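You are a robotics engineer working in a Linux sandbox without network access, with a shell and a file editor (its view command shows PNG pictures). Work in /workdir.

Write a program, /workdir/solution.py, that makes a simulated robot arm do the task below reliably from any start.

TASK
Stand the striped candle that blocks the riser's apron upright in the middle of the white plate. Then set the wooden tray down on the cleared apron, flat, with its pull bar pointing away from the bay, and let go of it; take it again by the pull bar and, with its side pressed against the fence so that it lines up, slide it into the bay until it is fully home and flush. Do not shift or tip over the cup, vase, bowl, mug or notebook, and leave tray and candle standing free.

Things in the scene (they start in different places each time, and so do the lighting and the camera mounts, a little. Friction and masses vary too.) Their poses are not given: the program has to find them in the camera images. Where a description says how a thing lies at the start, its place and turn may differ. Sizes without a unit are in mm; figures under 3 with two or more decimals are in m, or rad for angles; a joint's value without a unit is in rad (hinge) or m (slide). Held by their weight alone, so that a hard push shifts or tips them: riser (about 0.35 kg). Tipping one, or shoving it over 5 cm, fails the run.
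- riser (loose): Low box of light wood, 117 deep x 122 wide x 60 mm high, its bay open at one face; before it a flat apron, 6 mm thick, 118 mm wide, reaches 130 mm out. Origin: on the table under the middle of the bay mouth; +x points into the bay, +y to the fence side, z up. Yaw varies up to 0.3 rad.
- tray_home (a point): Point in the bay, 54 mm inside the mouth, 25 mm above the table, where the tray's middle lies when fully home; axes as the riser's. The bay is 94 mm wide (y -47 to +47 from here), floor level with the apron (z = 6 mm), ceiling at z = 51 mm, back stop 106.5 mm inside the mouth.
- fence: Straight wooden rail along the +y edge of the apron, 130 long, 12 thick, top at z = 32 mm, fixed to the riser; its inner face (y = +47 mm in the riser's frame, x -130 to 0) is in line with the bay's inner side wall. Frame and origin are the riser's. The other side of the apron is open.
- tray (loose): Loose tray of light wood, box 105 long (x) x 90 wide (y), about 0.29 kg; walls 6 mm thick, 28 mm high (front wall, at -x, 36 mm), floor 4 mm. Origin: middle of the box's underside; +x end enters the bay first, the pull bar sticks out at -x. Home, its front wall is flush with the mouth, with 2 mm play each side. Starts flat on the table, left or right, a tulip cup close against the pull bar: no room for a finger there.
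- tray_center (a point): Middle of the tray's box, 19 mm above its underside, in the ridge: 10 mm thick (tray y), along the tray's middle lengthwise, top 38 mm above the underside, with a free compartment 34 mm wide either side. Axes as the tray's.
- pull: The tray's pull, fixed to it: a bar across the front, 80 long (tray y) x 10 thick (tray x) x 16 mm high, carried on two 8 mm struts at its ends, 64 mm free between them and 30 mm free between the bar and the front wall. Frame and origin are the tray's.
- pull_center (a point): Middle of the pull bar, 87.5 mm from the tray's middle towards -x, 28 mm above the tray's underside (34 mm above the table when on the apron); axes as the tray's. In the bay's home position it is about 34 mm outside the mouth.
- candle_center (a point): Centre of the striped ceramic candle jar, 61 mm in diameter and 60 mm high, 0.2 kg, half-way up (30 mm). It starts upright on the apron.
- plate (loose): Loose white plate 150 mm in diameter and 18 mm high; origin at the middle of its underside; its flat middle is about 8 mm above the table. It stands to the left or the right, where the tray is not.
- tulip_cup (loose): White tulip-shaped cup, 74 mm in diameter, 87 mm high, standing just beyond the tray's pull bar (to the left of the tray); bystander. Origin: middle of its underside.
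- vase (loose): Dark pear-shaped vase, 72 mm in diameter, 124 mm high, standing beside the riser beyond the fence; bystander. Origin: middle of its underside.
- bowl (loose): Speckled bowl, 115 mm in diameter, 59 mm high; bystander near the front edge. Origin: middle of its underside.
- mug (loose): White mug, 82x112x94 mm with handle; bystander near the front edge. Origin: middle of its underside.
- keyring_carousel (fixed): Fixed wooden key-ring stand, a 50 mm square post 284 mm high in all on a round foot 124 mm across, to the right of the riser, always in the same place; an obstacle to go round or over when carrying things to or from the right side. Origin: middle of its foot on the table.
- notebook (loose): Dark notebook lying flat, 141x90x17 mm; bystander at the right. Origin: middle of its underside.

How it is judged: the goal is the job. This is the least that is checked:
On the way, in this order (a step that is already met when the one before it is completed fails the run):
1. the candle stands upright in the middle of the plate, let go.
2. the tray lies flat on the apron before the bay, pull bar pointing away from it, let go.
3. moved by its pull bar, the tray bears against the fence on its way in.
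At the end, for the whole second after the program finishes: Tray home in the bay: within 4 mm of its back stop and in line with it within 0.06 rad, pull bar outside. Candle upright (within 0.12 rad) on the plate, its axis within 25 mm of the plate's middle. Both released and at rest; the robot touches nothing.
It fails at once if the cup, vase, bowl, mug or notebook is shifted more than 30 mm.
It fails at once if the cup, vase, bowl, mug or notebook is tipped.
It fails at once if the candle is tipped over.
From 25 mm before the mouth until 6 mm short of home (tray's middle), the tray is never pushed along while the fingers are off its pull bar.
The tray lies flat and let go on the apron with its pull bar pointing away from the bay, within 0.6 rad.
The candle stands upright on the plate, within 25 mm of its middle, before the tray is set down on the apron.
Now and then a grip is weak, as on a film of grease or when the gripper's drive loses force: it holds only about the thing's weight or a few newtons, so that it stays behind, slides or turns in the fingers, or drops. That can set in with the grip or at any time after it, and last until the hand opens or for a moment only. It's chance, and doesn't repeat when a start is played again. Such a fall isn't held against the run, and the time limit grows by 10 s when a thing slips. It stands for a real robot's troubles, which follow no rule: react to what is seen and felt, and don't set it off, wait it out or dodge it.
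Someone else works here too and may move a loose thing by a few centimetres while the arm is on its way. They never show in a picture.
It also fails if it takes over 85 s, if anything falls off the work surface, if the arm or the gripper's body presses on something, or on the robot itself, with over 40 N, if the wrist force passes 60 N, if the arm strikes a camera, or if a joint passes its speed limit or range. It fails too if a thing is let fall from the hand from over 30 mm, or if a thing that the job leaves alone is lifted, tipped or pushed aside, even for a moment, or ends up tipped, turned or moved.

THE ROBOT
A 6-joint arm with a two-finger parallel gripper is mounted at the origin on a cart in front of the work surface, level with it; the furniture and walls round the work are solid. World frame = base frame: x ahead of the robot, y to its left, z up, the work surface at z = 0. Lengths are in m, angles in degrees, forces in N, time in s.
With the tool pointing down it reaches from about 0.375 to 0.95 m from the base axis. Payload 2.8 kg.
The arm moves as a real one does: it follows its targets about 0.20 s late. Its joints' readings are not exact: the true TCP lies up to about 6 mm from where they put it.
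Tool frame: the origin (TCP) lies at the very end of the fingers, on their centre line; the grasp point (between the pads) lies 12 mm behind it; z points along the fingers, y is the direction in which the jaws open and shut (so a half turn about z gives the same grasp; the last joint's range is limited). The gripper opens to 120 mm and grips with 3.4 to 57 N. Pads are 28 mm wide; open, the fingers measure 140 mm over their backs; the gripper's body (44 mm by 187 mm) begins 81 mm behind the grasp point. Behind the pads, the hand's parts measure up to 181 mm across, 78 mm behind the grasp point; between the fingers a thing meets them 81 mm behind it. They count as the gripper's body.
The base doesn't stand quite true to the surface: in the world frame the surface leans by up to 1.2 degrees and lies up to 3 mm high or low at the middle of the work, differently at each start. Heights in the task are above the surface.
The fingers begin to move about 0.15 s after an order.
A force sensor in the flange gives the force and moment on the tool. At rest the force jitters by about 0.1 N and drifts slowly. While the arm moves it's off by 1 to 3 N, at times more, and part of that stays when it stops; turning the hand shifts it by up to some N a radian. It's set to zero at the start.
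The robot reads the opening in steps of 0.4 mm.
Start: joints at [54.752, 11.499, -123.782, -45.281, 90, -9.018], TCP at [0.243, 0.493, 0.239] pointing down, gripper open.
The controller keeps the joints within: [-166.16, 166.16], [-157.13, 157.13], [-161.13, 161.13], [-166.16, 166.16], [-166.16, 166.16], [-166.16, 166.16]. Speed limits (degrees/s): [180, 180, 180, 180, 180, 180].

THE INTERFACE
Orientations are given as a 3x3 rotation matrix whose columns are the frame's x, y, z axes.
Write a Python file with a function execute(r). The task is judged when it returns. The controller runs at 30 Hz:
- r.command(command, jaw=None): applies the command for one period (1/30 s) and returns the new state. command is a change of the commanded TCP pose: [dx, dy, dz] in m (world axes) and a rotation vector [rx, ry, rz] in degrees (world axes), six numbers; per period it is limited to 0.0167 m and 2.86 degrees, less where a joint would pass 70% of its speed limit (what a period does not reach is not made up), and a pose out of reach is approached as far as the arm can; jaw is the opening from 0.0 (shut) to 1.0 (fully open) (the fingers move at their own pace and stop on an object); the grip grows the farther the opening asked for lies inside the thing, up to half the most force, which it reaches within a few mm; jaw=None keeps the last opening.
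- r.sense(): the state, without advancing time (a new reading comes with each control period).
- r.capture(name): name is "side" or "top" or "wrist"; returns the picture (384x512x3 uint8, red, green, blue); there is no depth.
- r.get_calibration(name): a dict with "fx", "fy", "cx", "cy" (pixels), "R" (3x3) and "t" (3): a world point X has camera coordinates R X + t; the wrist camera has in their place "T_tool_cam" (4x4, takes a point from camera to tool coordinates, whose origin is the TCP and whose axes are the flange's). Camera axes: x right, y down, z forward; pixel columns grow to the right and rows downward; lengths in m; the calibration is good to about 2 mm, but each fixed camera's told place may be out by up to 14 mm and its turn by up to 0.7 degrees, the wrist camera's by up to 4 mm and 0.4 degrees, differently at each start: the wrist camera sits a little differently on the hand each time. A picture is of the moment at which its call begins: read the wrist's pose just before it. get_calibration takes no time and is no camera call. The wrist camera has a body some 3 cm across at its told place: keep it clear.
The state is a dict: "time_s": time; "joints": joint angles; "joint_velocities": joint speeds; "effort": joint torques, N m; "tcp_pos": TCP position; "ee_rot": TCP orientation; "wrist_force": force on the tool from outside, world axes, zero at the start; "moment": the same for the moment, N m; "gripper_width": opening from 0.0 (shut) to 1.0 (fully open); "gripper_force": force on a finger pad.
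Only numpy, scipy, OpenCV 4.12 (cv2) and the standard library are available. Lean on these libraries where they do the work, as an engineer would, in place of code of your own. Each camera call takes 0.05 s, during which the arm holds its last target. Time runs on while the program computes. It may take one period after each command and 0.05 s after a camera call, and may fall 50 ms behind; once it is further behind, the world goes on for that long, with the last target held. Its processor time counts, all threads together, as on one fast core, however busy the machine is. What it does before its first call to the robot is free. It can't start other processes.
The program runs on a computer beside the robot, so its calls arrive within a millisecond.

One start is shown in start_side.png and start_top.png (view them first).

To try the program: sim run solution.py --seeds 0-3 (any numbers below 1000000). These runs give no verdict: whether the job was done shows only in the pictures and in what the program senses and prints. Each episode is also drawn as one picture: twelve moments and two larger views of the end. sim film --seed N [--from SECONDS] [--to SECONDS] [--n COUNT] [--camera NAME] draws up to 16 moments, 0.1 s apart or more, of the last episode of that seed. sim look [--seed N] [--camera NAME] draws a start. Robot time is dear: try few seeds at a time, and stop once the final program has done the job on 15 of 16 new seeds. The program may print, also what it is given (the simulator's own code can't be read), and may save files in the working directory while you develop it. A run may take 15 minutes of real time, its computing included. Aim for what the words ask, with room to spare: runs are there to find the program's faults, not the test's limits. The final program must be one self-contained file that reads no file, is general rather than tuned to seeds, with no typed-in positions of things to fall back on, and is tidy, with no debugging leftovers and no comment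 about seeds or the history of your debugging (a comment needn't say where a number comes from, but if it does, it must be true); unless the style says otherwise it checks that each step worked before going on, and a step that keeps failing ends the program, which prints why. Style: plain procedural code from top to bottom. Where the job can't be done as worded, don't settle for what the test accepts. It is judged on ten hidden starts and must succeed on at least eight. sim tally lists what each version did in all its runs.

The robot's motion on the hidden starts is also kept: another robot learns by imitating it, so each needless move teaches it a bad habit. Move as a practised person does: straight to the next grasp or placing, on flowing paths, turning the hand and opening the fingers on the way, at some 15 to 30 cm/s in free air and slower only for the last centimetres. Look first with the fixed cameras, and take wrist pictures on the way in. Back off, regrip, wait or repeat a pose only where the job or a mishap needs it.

View /workdir/start_side.png

View /workdir/start_top.png

```bash
cd /workdir; ls -la; sim --help; sim run --help; sim look --help; sim film --help; nproc; python3 -c "import cv2,scipy,numpy;print(cv2.__version__,scipy.__version__,numpy.__version__)"
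```

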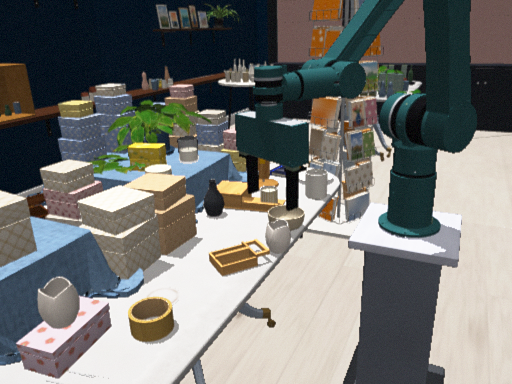

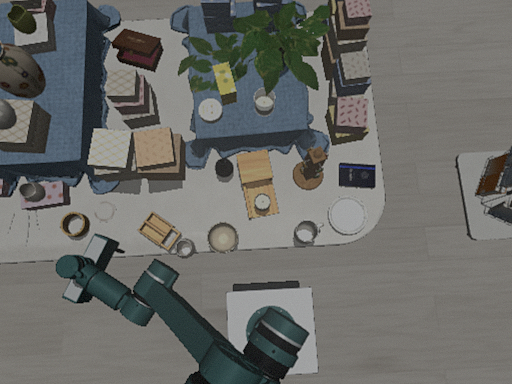

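```text
total 688
drwxr-xr-x  3 agent agent   4096 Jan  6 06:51 .
drwxr-xr-x 23 root  root    4096 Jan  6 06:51 ..
drwxr-xr-x  2 agent agent   4096 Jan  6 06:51 pics
-rw-r--r--  1 agent agent 350269 Jan  1  1970 start_side.png
-rw-r--r--  1 agent agent 335993 Jan  1  1970 start_top.png
usage: sim [-h] {run,look,film,tally} ...

positional arguments:
  {run,look,film,tally}

options:
  -h, --help            show this help message and exit
usage: sim run [-h] [--seeds SEEDS] [--film] program

positional arguments:
  program

options:
  -h, --help     show this help message and exit
  --seeds SEEDS
  --film
usage: sim look [-h] [--seed SEED] [--camera CAMERA]

options:
  -h, --help       show this help message and exit
  --seed SEED
  --camera CAMERA
usage: sim film [-h] [--seed SEED] [--from START] [--to STOP] [--n N]
                [--camera CAMERA]

options:
  -h, --help       show this help message and exit
  --seed SEED
  --from START
  --to STOP
  --n N
  --camera CAMERA
4
4.12.0 1.16.1 2.3.5
```

```bash
cd /workdir; mkdir -p d; cat > grab.py <<'E'
import numpy as np, cv2, pickle, time, os
def execute(r):
    o={'s':r.sense()}
    for n in ('top','side','wrist'):
        o[n]=r.capture(n); o['c'+n]=r.get_calibration(n)
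    k=len([f for f in os.listdir('d') if f.startswith('g')])
    pickle.dump(o,open('d/g%d.pkl'%k,'wb'))
    if k==0: print({a:b for a,b in o.items() if a not in('top','side','wrist')})
E
sim run grab.py --seeds 0-0; ls d pics; sim look --seed 1 --camera top; sim tally
```

```text
seed 0: ran (1.45 s)
  peaks (forces smoothed over 0.04 s; joint_speed as a share of its limit): {'wrist_N': 0.14, 'joint_speed': 0.0}
  printed:
    {'s': {'time_s': 0.0, 'joints': array([  54.75032932,   11.78076566, -123.79801483,  -45.01274281,
             89.99934028,   -9.02080076]), 'joint_velocities': array([ 0.15102612, -0.04244538, -0.28645054, -0.05832378, -0.12668524,
           -0.01483657]), 'effort': array([-1.71994365e-01, -2.34461161e+01,  2.35687731e+01, -3.85650536e+00,
            2.57505875e-03,  1.87757248e-03]), 'tcp_pos': array([0.24208818, 0.49195527, 0.23478434]), 'ee_rot': array([[ 0.44193008,  0.89703144, -0.0056922 ],
           [ 0.89699642, -0.44196406, -0.00807433],
           [-0.00975868, -0.0015376 , -0.9999512 ]]), 'wrist_force': array([0., 0., 0.]), 'moment': array([-4.75420733e-05, -6.68932160e-04,  4.04644020e-04]), 'gripper_force': 0.0, 'gripper_width': 0.9997834776815455}, 'ctop': {'fx': 388.62440868885307, 'fy': 388.62440868885307, 'cx': 257.12719847851497, 'cy': 195.05538977090177, 'R': array([[-0.00959167, -0.99989666, -0.01070876],
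           [-0.98012489,  0.01152306, -0.19804652],
           [ 0.19814945,  0.00859633, -0.98013412]]), 't': array([0.0626074 , 0.51112926, 1.41687762])}, 'cside': {'fx': 434.24563036650045, 'fy': 434.24563036650045, 'cx': 257.4535744659413, 'cy': 187.2623447580665, 'R': array([[-0.90650087, -0.42195423, -0.0145189 ],
           [-0.14258825,  0.33833359, -0.93016072],
           [ 0.39739749, -0.84112128, -0.36686541]]), 't': array([0.45617386, 0.09833303, 1.38747037])}, 'cwrist': {'fx': 273.26900839939094, 'fy': 273.26900839939094, 'cx': 258.7022927440488, 'cy': 194.41254542479194, 'T_tool_cam': array([[ 5.20726276e-05, -9.65916978e-01, -2.58852060e-01,
             7.41421001e-02],
           [ 9.99999998e-01,  4.35347207e-05,  3.87159436e-05,
            -6.10309316e-03],
           [-2.61273351e-05, -2.58852061e-01,  9.65916979e-01,
            -1.62674666e-01],
           [ 0.00000000e+00,  0.00000000e+00,  0.00000000e+00,
             1.00000000e+00]])}}
1 run
d:
g0.pkl

pics:
picture: /workdir/pics/look_1.png
version 1, grab.py: 1 runs, on seeds 0; peak wrist force 0 N, highest fall 0 mm, largest shift of a thing to be left alone 0 mm
The program as it stands hasn't run.
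```

```bash
cd /workdir; sim run grab.py --seeds 1-7 | grep seed; cat > u.py <<'E'
import numpy as np, cv2, pickle
def load(k): return pickle.load(open('d/g%d.pkl'%k,'rb'))
def ortho(img,c,z,x0=0.25,x1=0.8,y0=-0.5,y1=0.6,res=0.001):
    xs=np.arange(x1,x0,-res); ys=np.arange(y1,y0,-res)
    Y,X=np.meshgrid(ys,xs); P=np.stack([X,Y,np.full_like(X,z)],-1)@c['R'].T+c['t']
    return cv2.remap(img,(c['fx']*P[...,0]/P[...,2]+c['cx']).astype('f'),(c['fy']*P[...,1]/P[...,2]+c['cy']).astype('f'),cv2.INTER_CUBIC)
def save(n,im): cv2.imwrite(n,im[...,::-1])
E
python3 -c "
from u import *
L=[ortho(load(k)['top'],load(k)['ctop'],0.02,res=0.0012) for k in range(8)]
save('a.png',np.vstack([np.hstack(L[i:i+2]) for i in range(0,8,2)]))
save('b.png',np.vstack([np.hstack([load(k)[n] for k in range(4)]) for n in ('side','wrist','top')]))
for k in range(8):
  c=load(k)['ctop'];print(-c['R'].T@c['t'],c['fx'],c['cx'],c['cy'],load(k)['s']['tcp_pos'], load(k)['cwrist']['T_tool_cam'][:3,3])
"
```

View /workdir/a.png

View /workdir/b.png

```text
seed 1: ran (1.45 s)
seed 2: ran (1.45 s)
seed 3: ran (1.45 s)
seed 4: ran (1.45 s)
seed 5: ran (1.45 s)
seed 6: ran (1.45 s)
seed 7: ran (1.45 s)
[0.22081749 0.04453122 1.49062792] 388.62440868885307 257.12719847851497 195.05538977090177 [0.24208818 0.49195527 0.23478434] [ 0.0741421  -0.00610309 -0.16267467]
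[0.23467575 0.05507242 1.48131355] 388.62440868885307 257.12719847851497 195.05538977090177 [0.2400695  0.4892655  0.23177139] [ 0.07414206 -0.00610302 -0.16267208]
[0.1879277  0.03351433 1.49971604] 388.62440868885307 257.12719847851497 195.05538977090177 [0.24240965 0.49232543 0.23742997] [ 0.07414343 -0.00610543 -0.16267349]
[0.19814143 0.02109572 1.51292812] 388.62440868885307 257.12719847851497 195.05538977090177 [0.24207461 0.49194801 0.23475464] [ 0.07414584 -0.0061097  -0.16266584]
[0.23131095 0.05569337 1.47617859] 388.62440868885307 257.12719847851497 195.05538977090177 [0.24009024 0.48925376 0.23176916] [ 0.07414066 -0.00610057 -0.1626723 ]
[0.1915034  0.02342014 1.50151412] 388.62440868885307 257.12719847851497 195.05538977090177 [0.24049362 0.48977027 0.23447773] [ 0.07414603 -0.00611003 -0.16266776]
[0.21674693 0.02724597 1.51550603] 388.62440868885307 257.12719847851497 195.05538977090177 [0.24009924 0.48926731 0.23178447] [ 0.07414225 -0.00610336 -0.16267311]
[0.19566591 0.0341939  1.47440959] 388.62440868885307 257.12719847851497 195.05538977090177 [0.24021246 0.48928034 0.23177335] [ 0.07414039 -0.00610009 -0.16267304]
```

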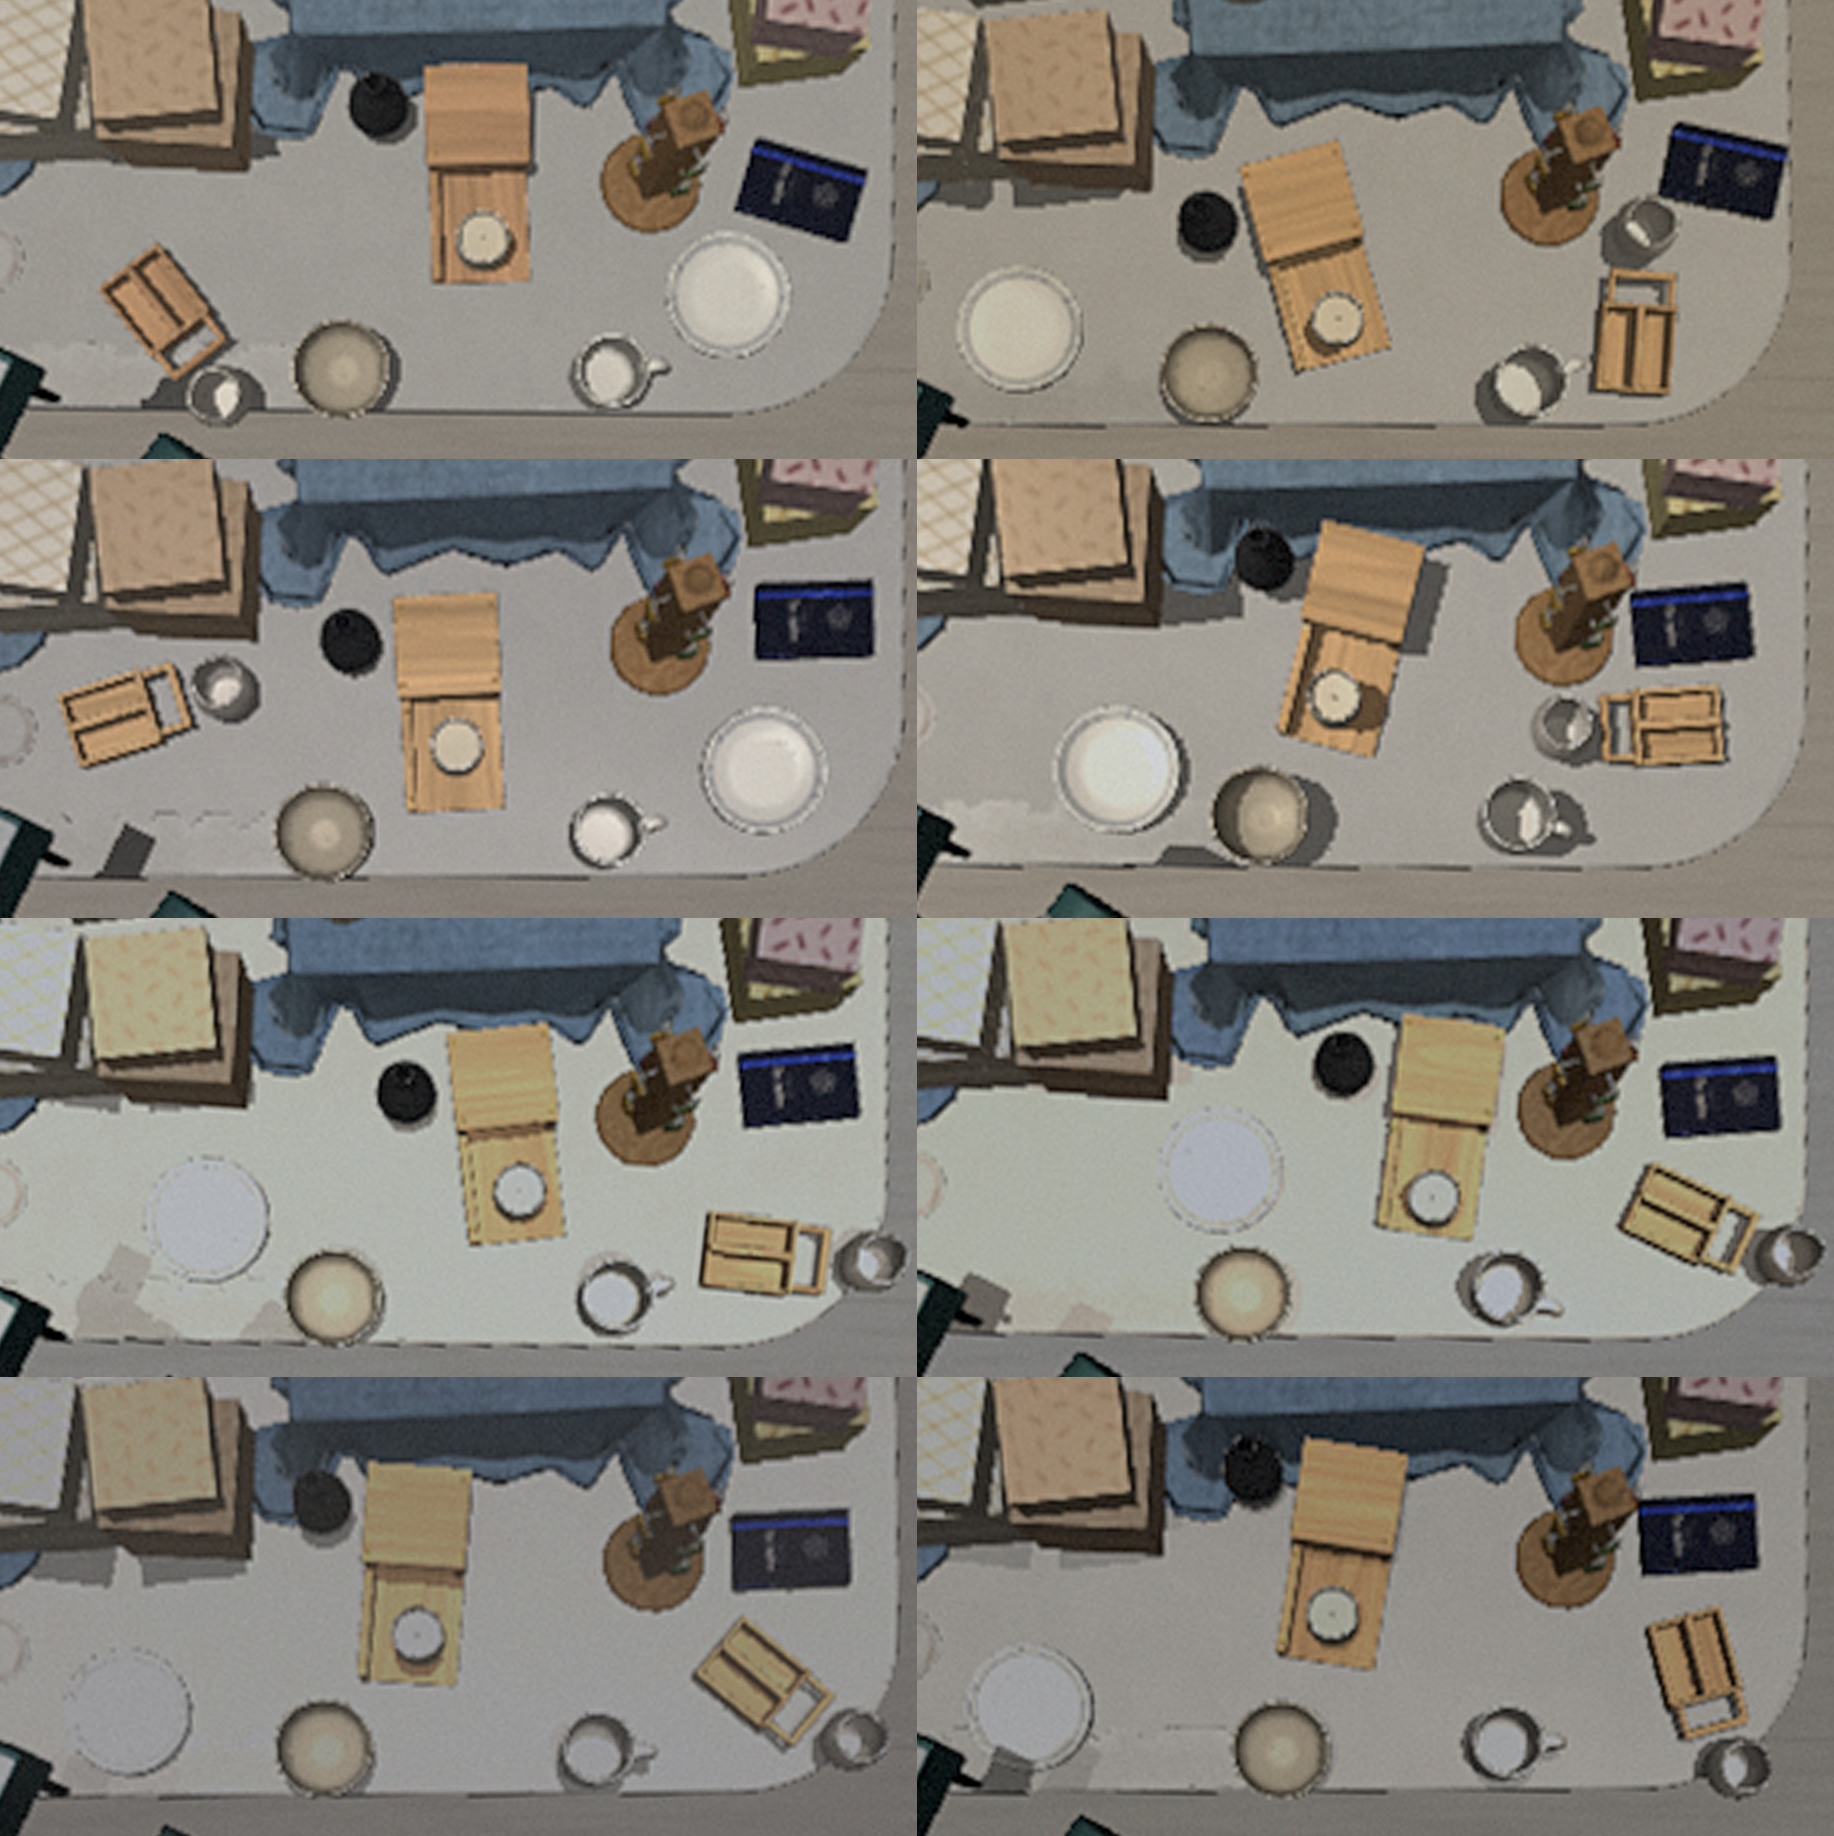

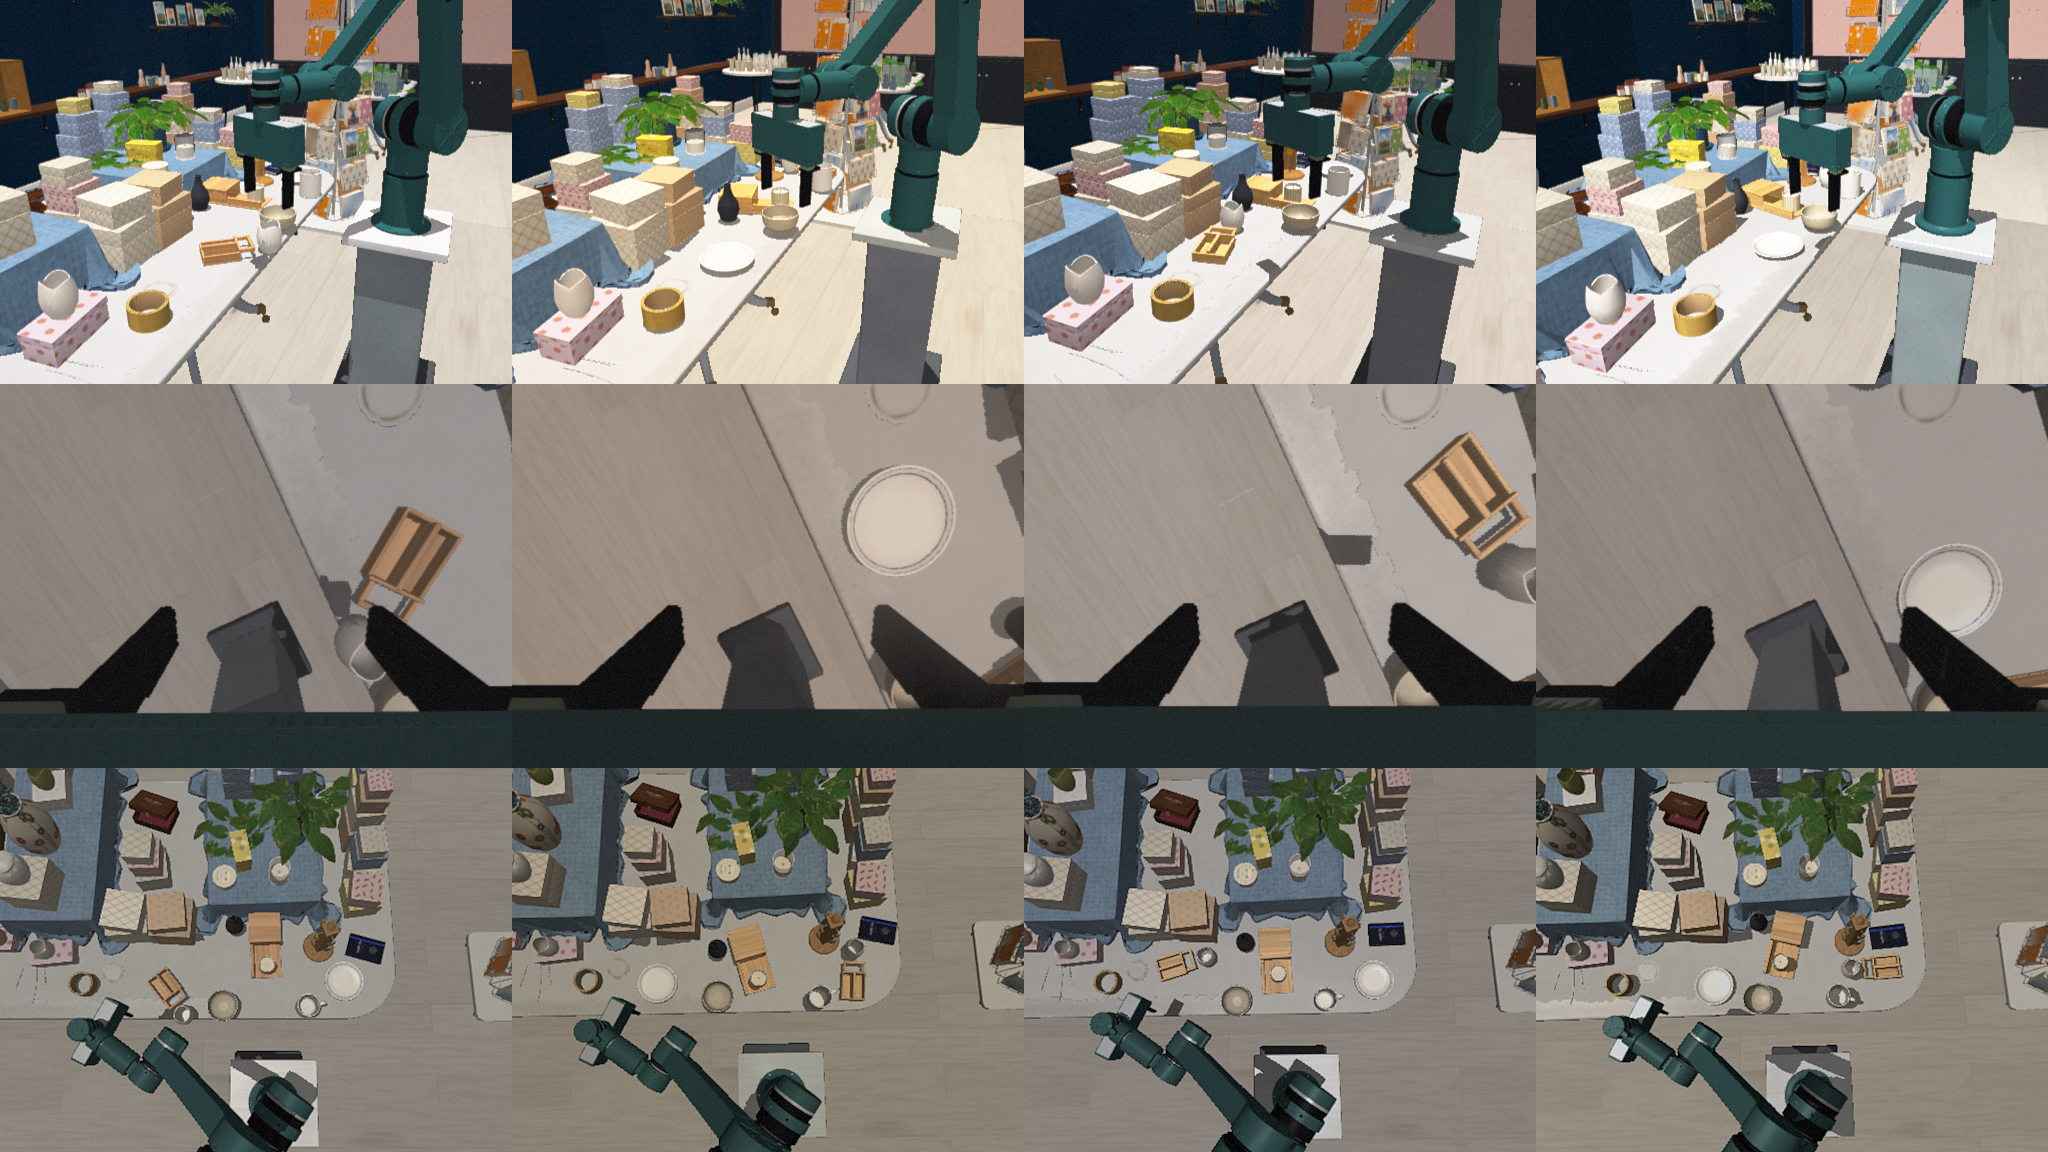

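```bash
cd /workdir; for s in $(seq 8 47); do sim look --seed $s --camera top >/dev/null; done; python3 -c "
import cv2,numpy as np
print(cv2.imread('pics/look_8.png').shape)
L=[]
for s in range(8,48):
  im=cv2.imread('pics/look_%d.png'%s); f=im.shape[1]/512
  c=cv2.resize(im[int(120*f):int(275*f),int(80*f):int(410*f)],(495,232),interpolation=cv2.INTER_CUBIC); cv2.putText(c,str(s),(5,20),0,.7,(0,0,255),2); L.append(c)
cv2.imwrite('a.png',np.vstack([np.hstack(L[i:i+4]) for i in range(0,40,4)]))"
```

View /workdir/a.png

```text
(384, 512, 3)
[ WARN:0@0.376] global loadsave.cpp:275 findDecoder imread_('pics/look_42.png'): can't open/read file: check file path/integrity
Traceback (most recent call last):
  File "<string>", line 6, in <module>
    im=cv2.imread('pics/look_%d.png'%s); f=im.shape[1]/512
                                           ^^^^^^^^
AttributeError: 'NoneType' object has no attribute 'shape'
```

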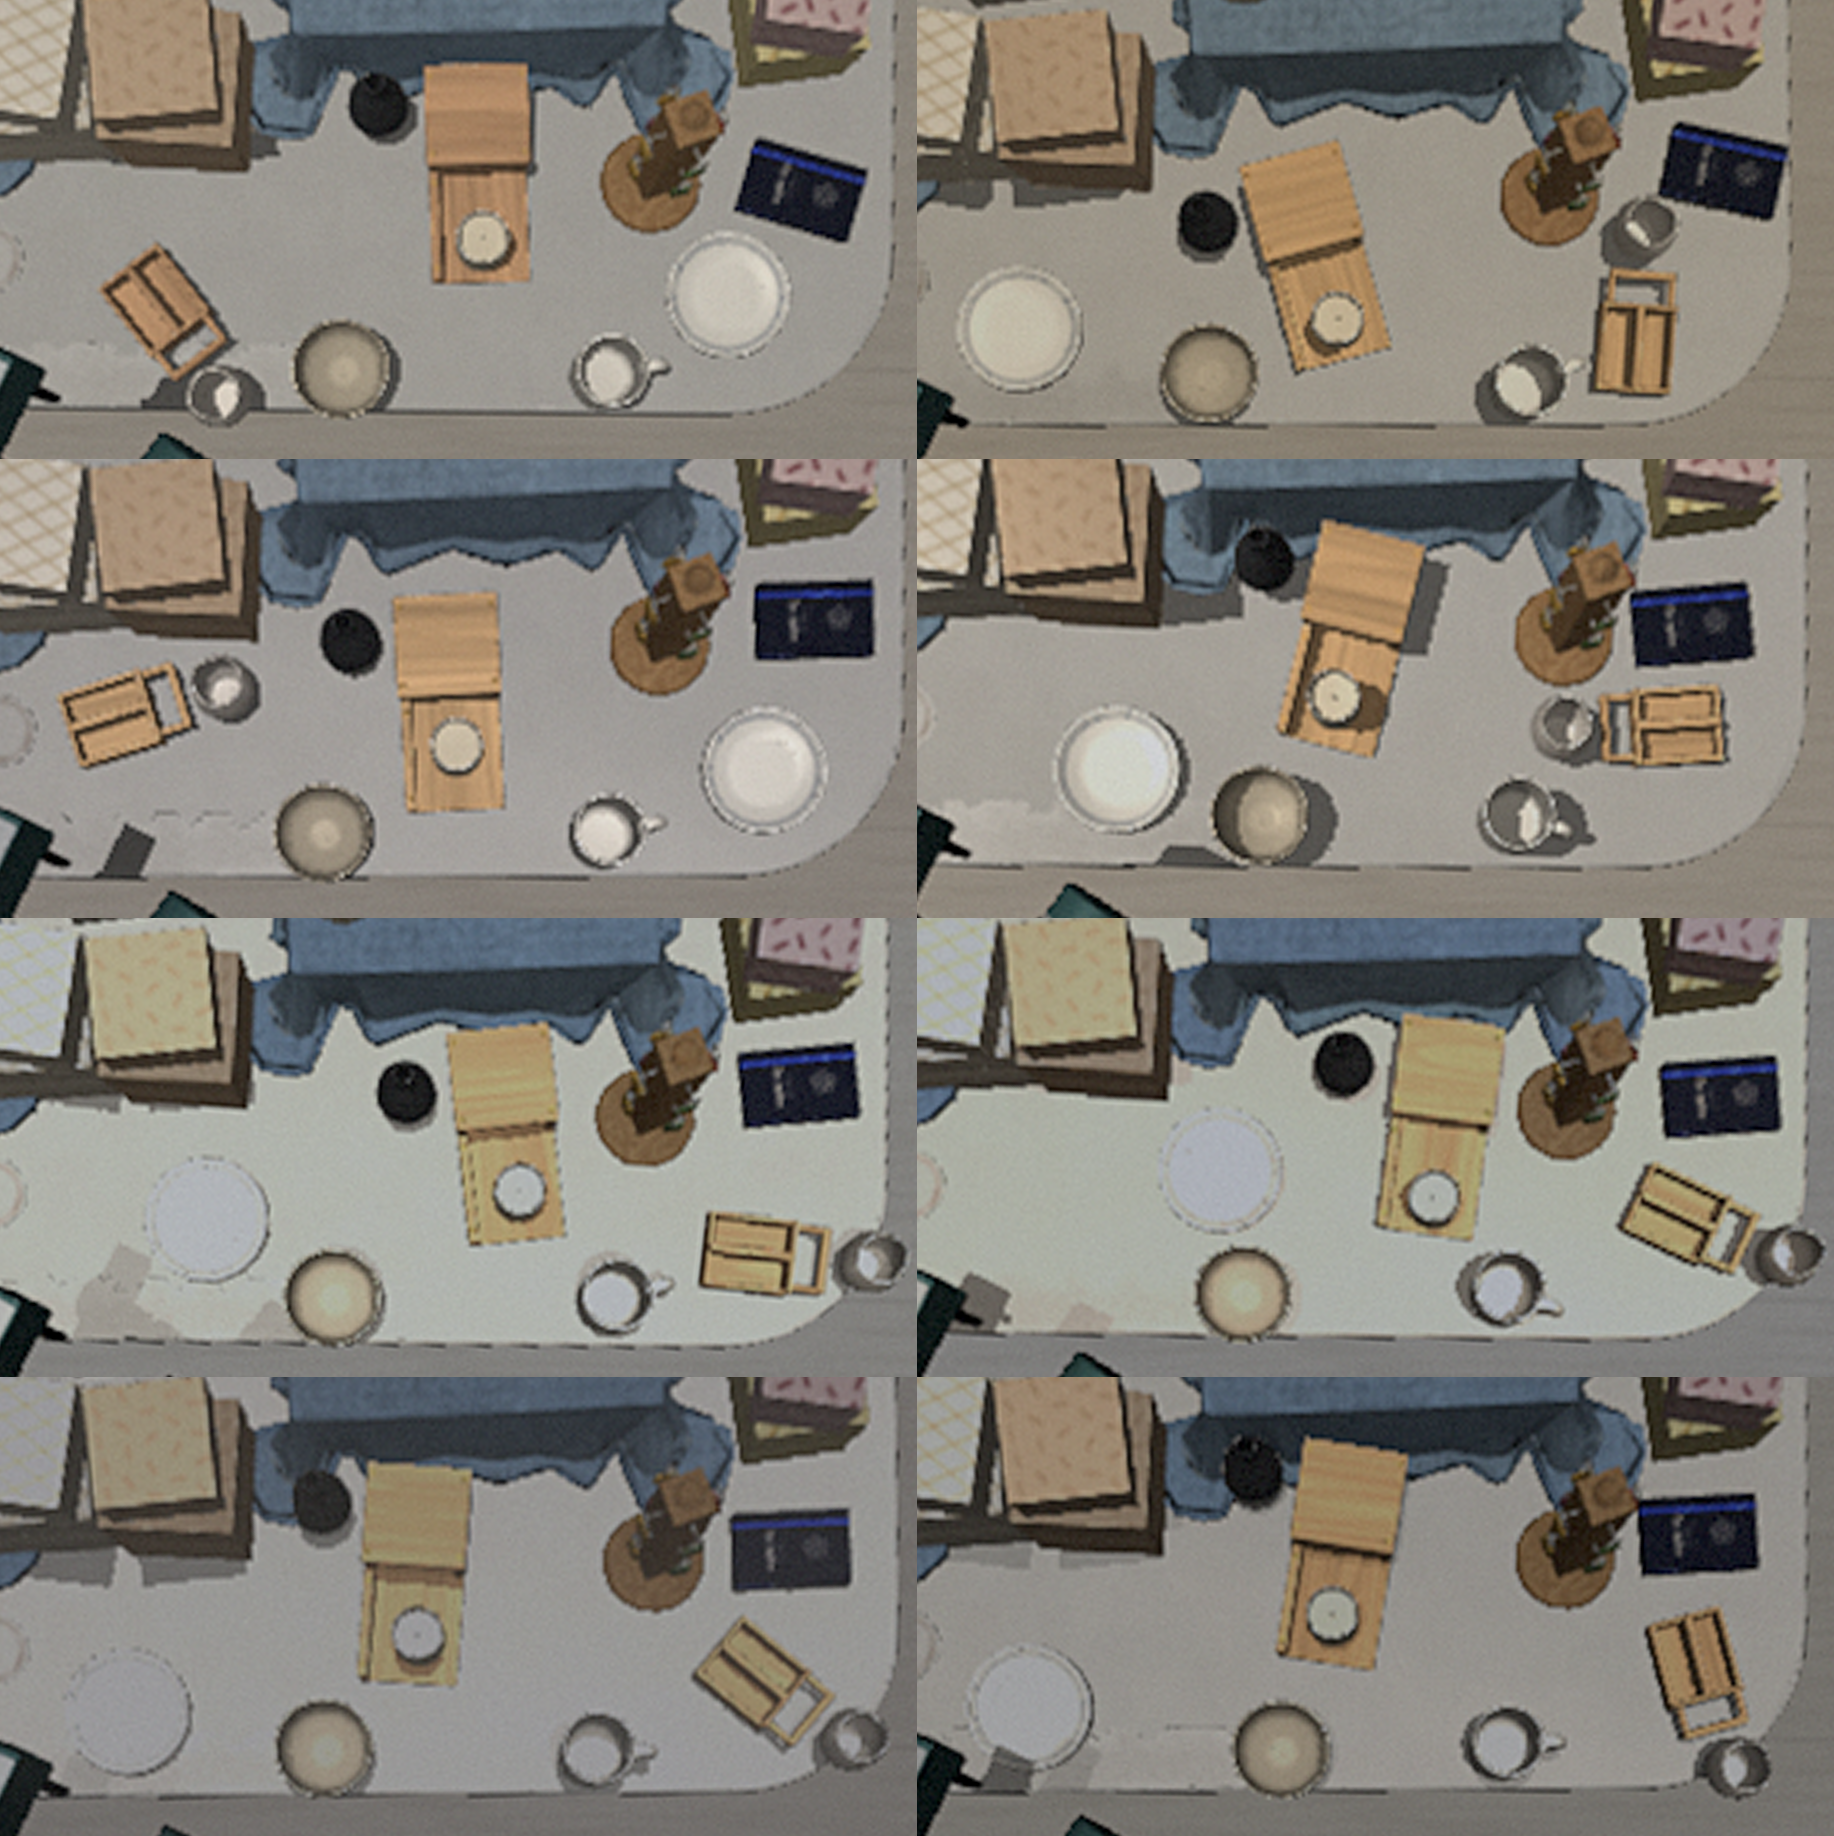

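```bash
cd /workdir; ls pics | tr '\n' ' '; sim look --seed 42 --camera top; python3 -c "
import cv2,numpy as np,os
L=[]
for s in range(8,48):
  if not os.path.exists('pics/look_%d.png'%s): continue
  im=cv2.imread('pics/look_%d.png'%s); f=1
  c=cv2.resize(im[int(120*f):int(275*f),int(80*f):int(410*f)],(495,232),interpolation=cv2.INTER_CUBIC); cv2.putText(c,str(s),(5,20),0,.7,(0,0,255),2); L.append(c)
while len(L)%4: L.append(L[0]*0)
cv2.imwrite('a.png',np.vstack([np.hstack(L[i:i+4]) for i in range(0,len(L),4)]))"
```

View /workdir/a.png

```text
look_1.png look_10.png look_11.png look_12.png look_13.png look_14.png look_15.png look_16.png look_17.png look_18.png look_19.png look_2.png look_20.png look_21.png look_22.png look_23.png look_24.png look_25.png look_26.png look_27.png look_28.png look_29.png look_3.png look_30.png look_31.png look_32.png look_33.png look_34.png look_35.png look_36.png look_37.png look_38.png look_39.png look_4.png look_40.png look_41.png look_5.png look_6.png look_7.png look_8.png look_9.png picture: /workdir/pics/look_42.png
```

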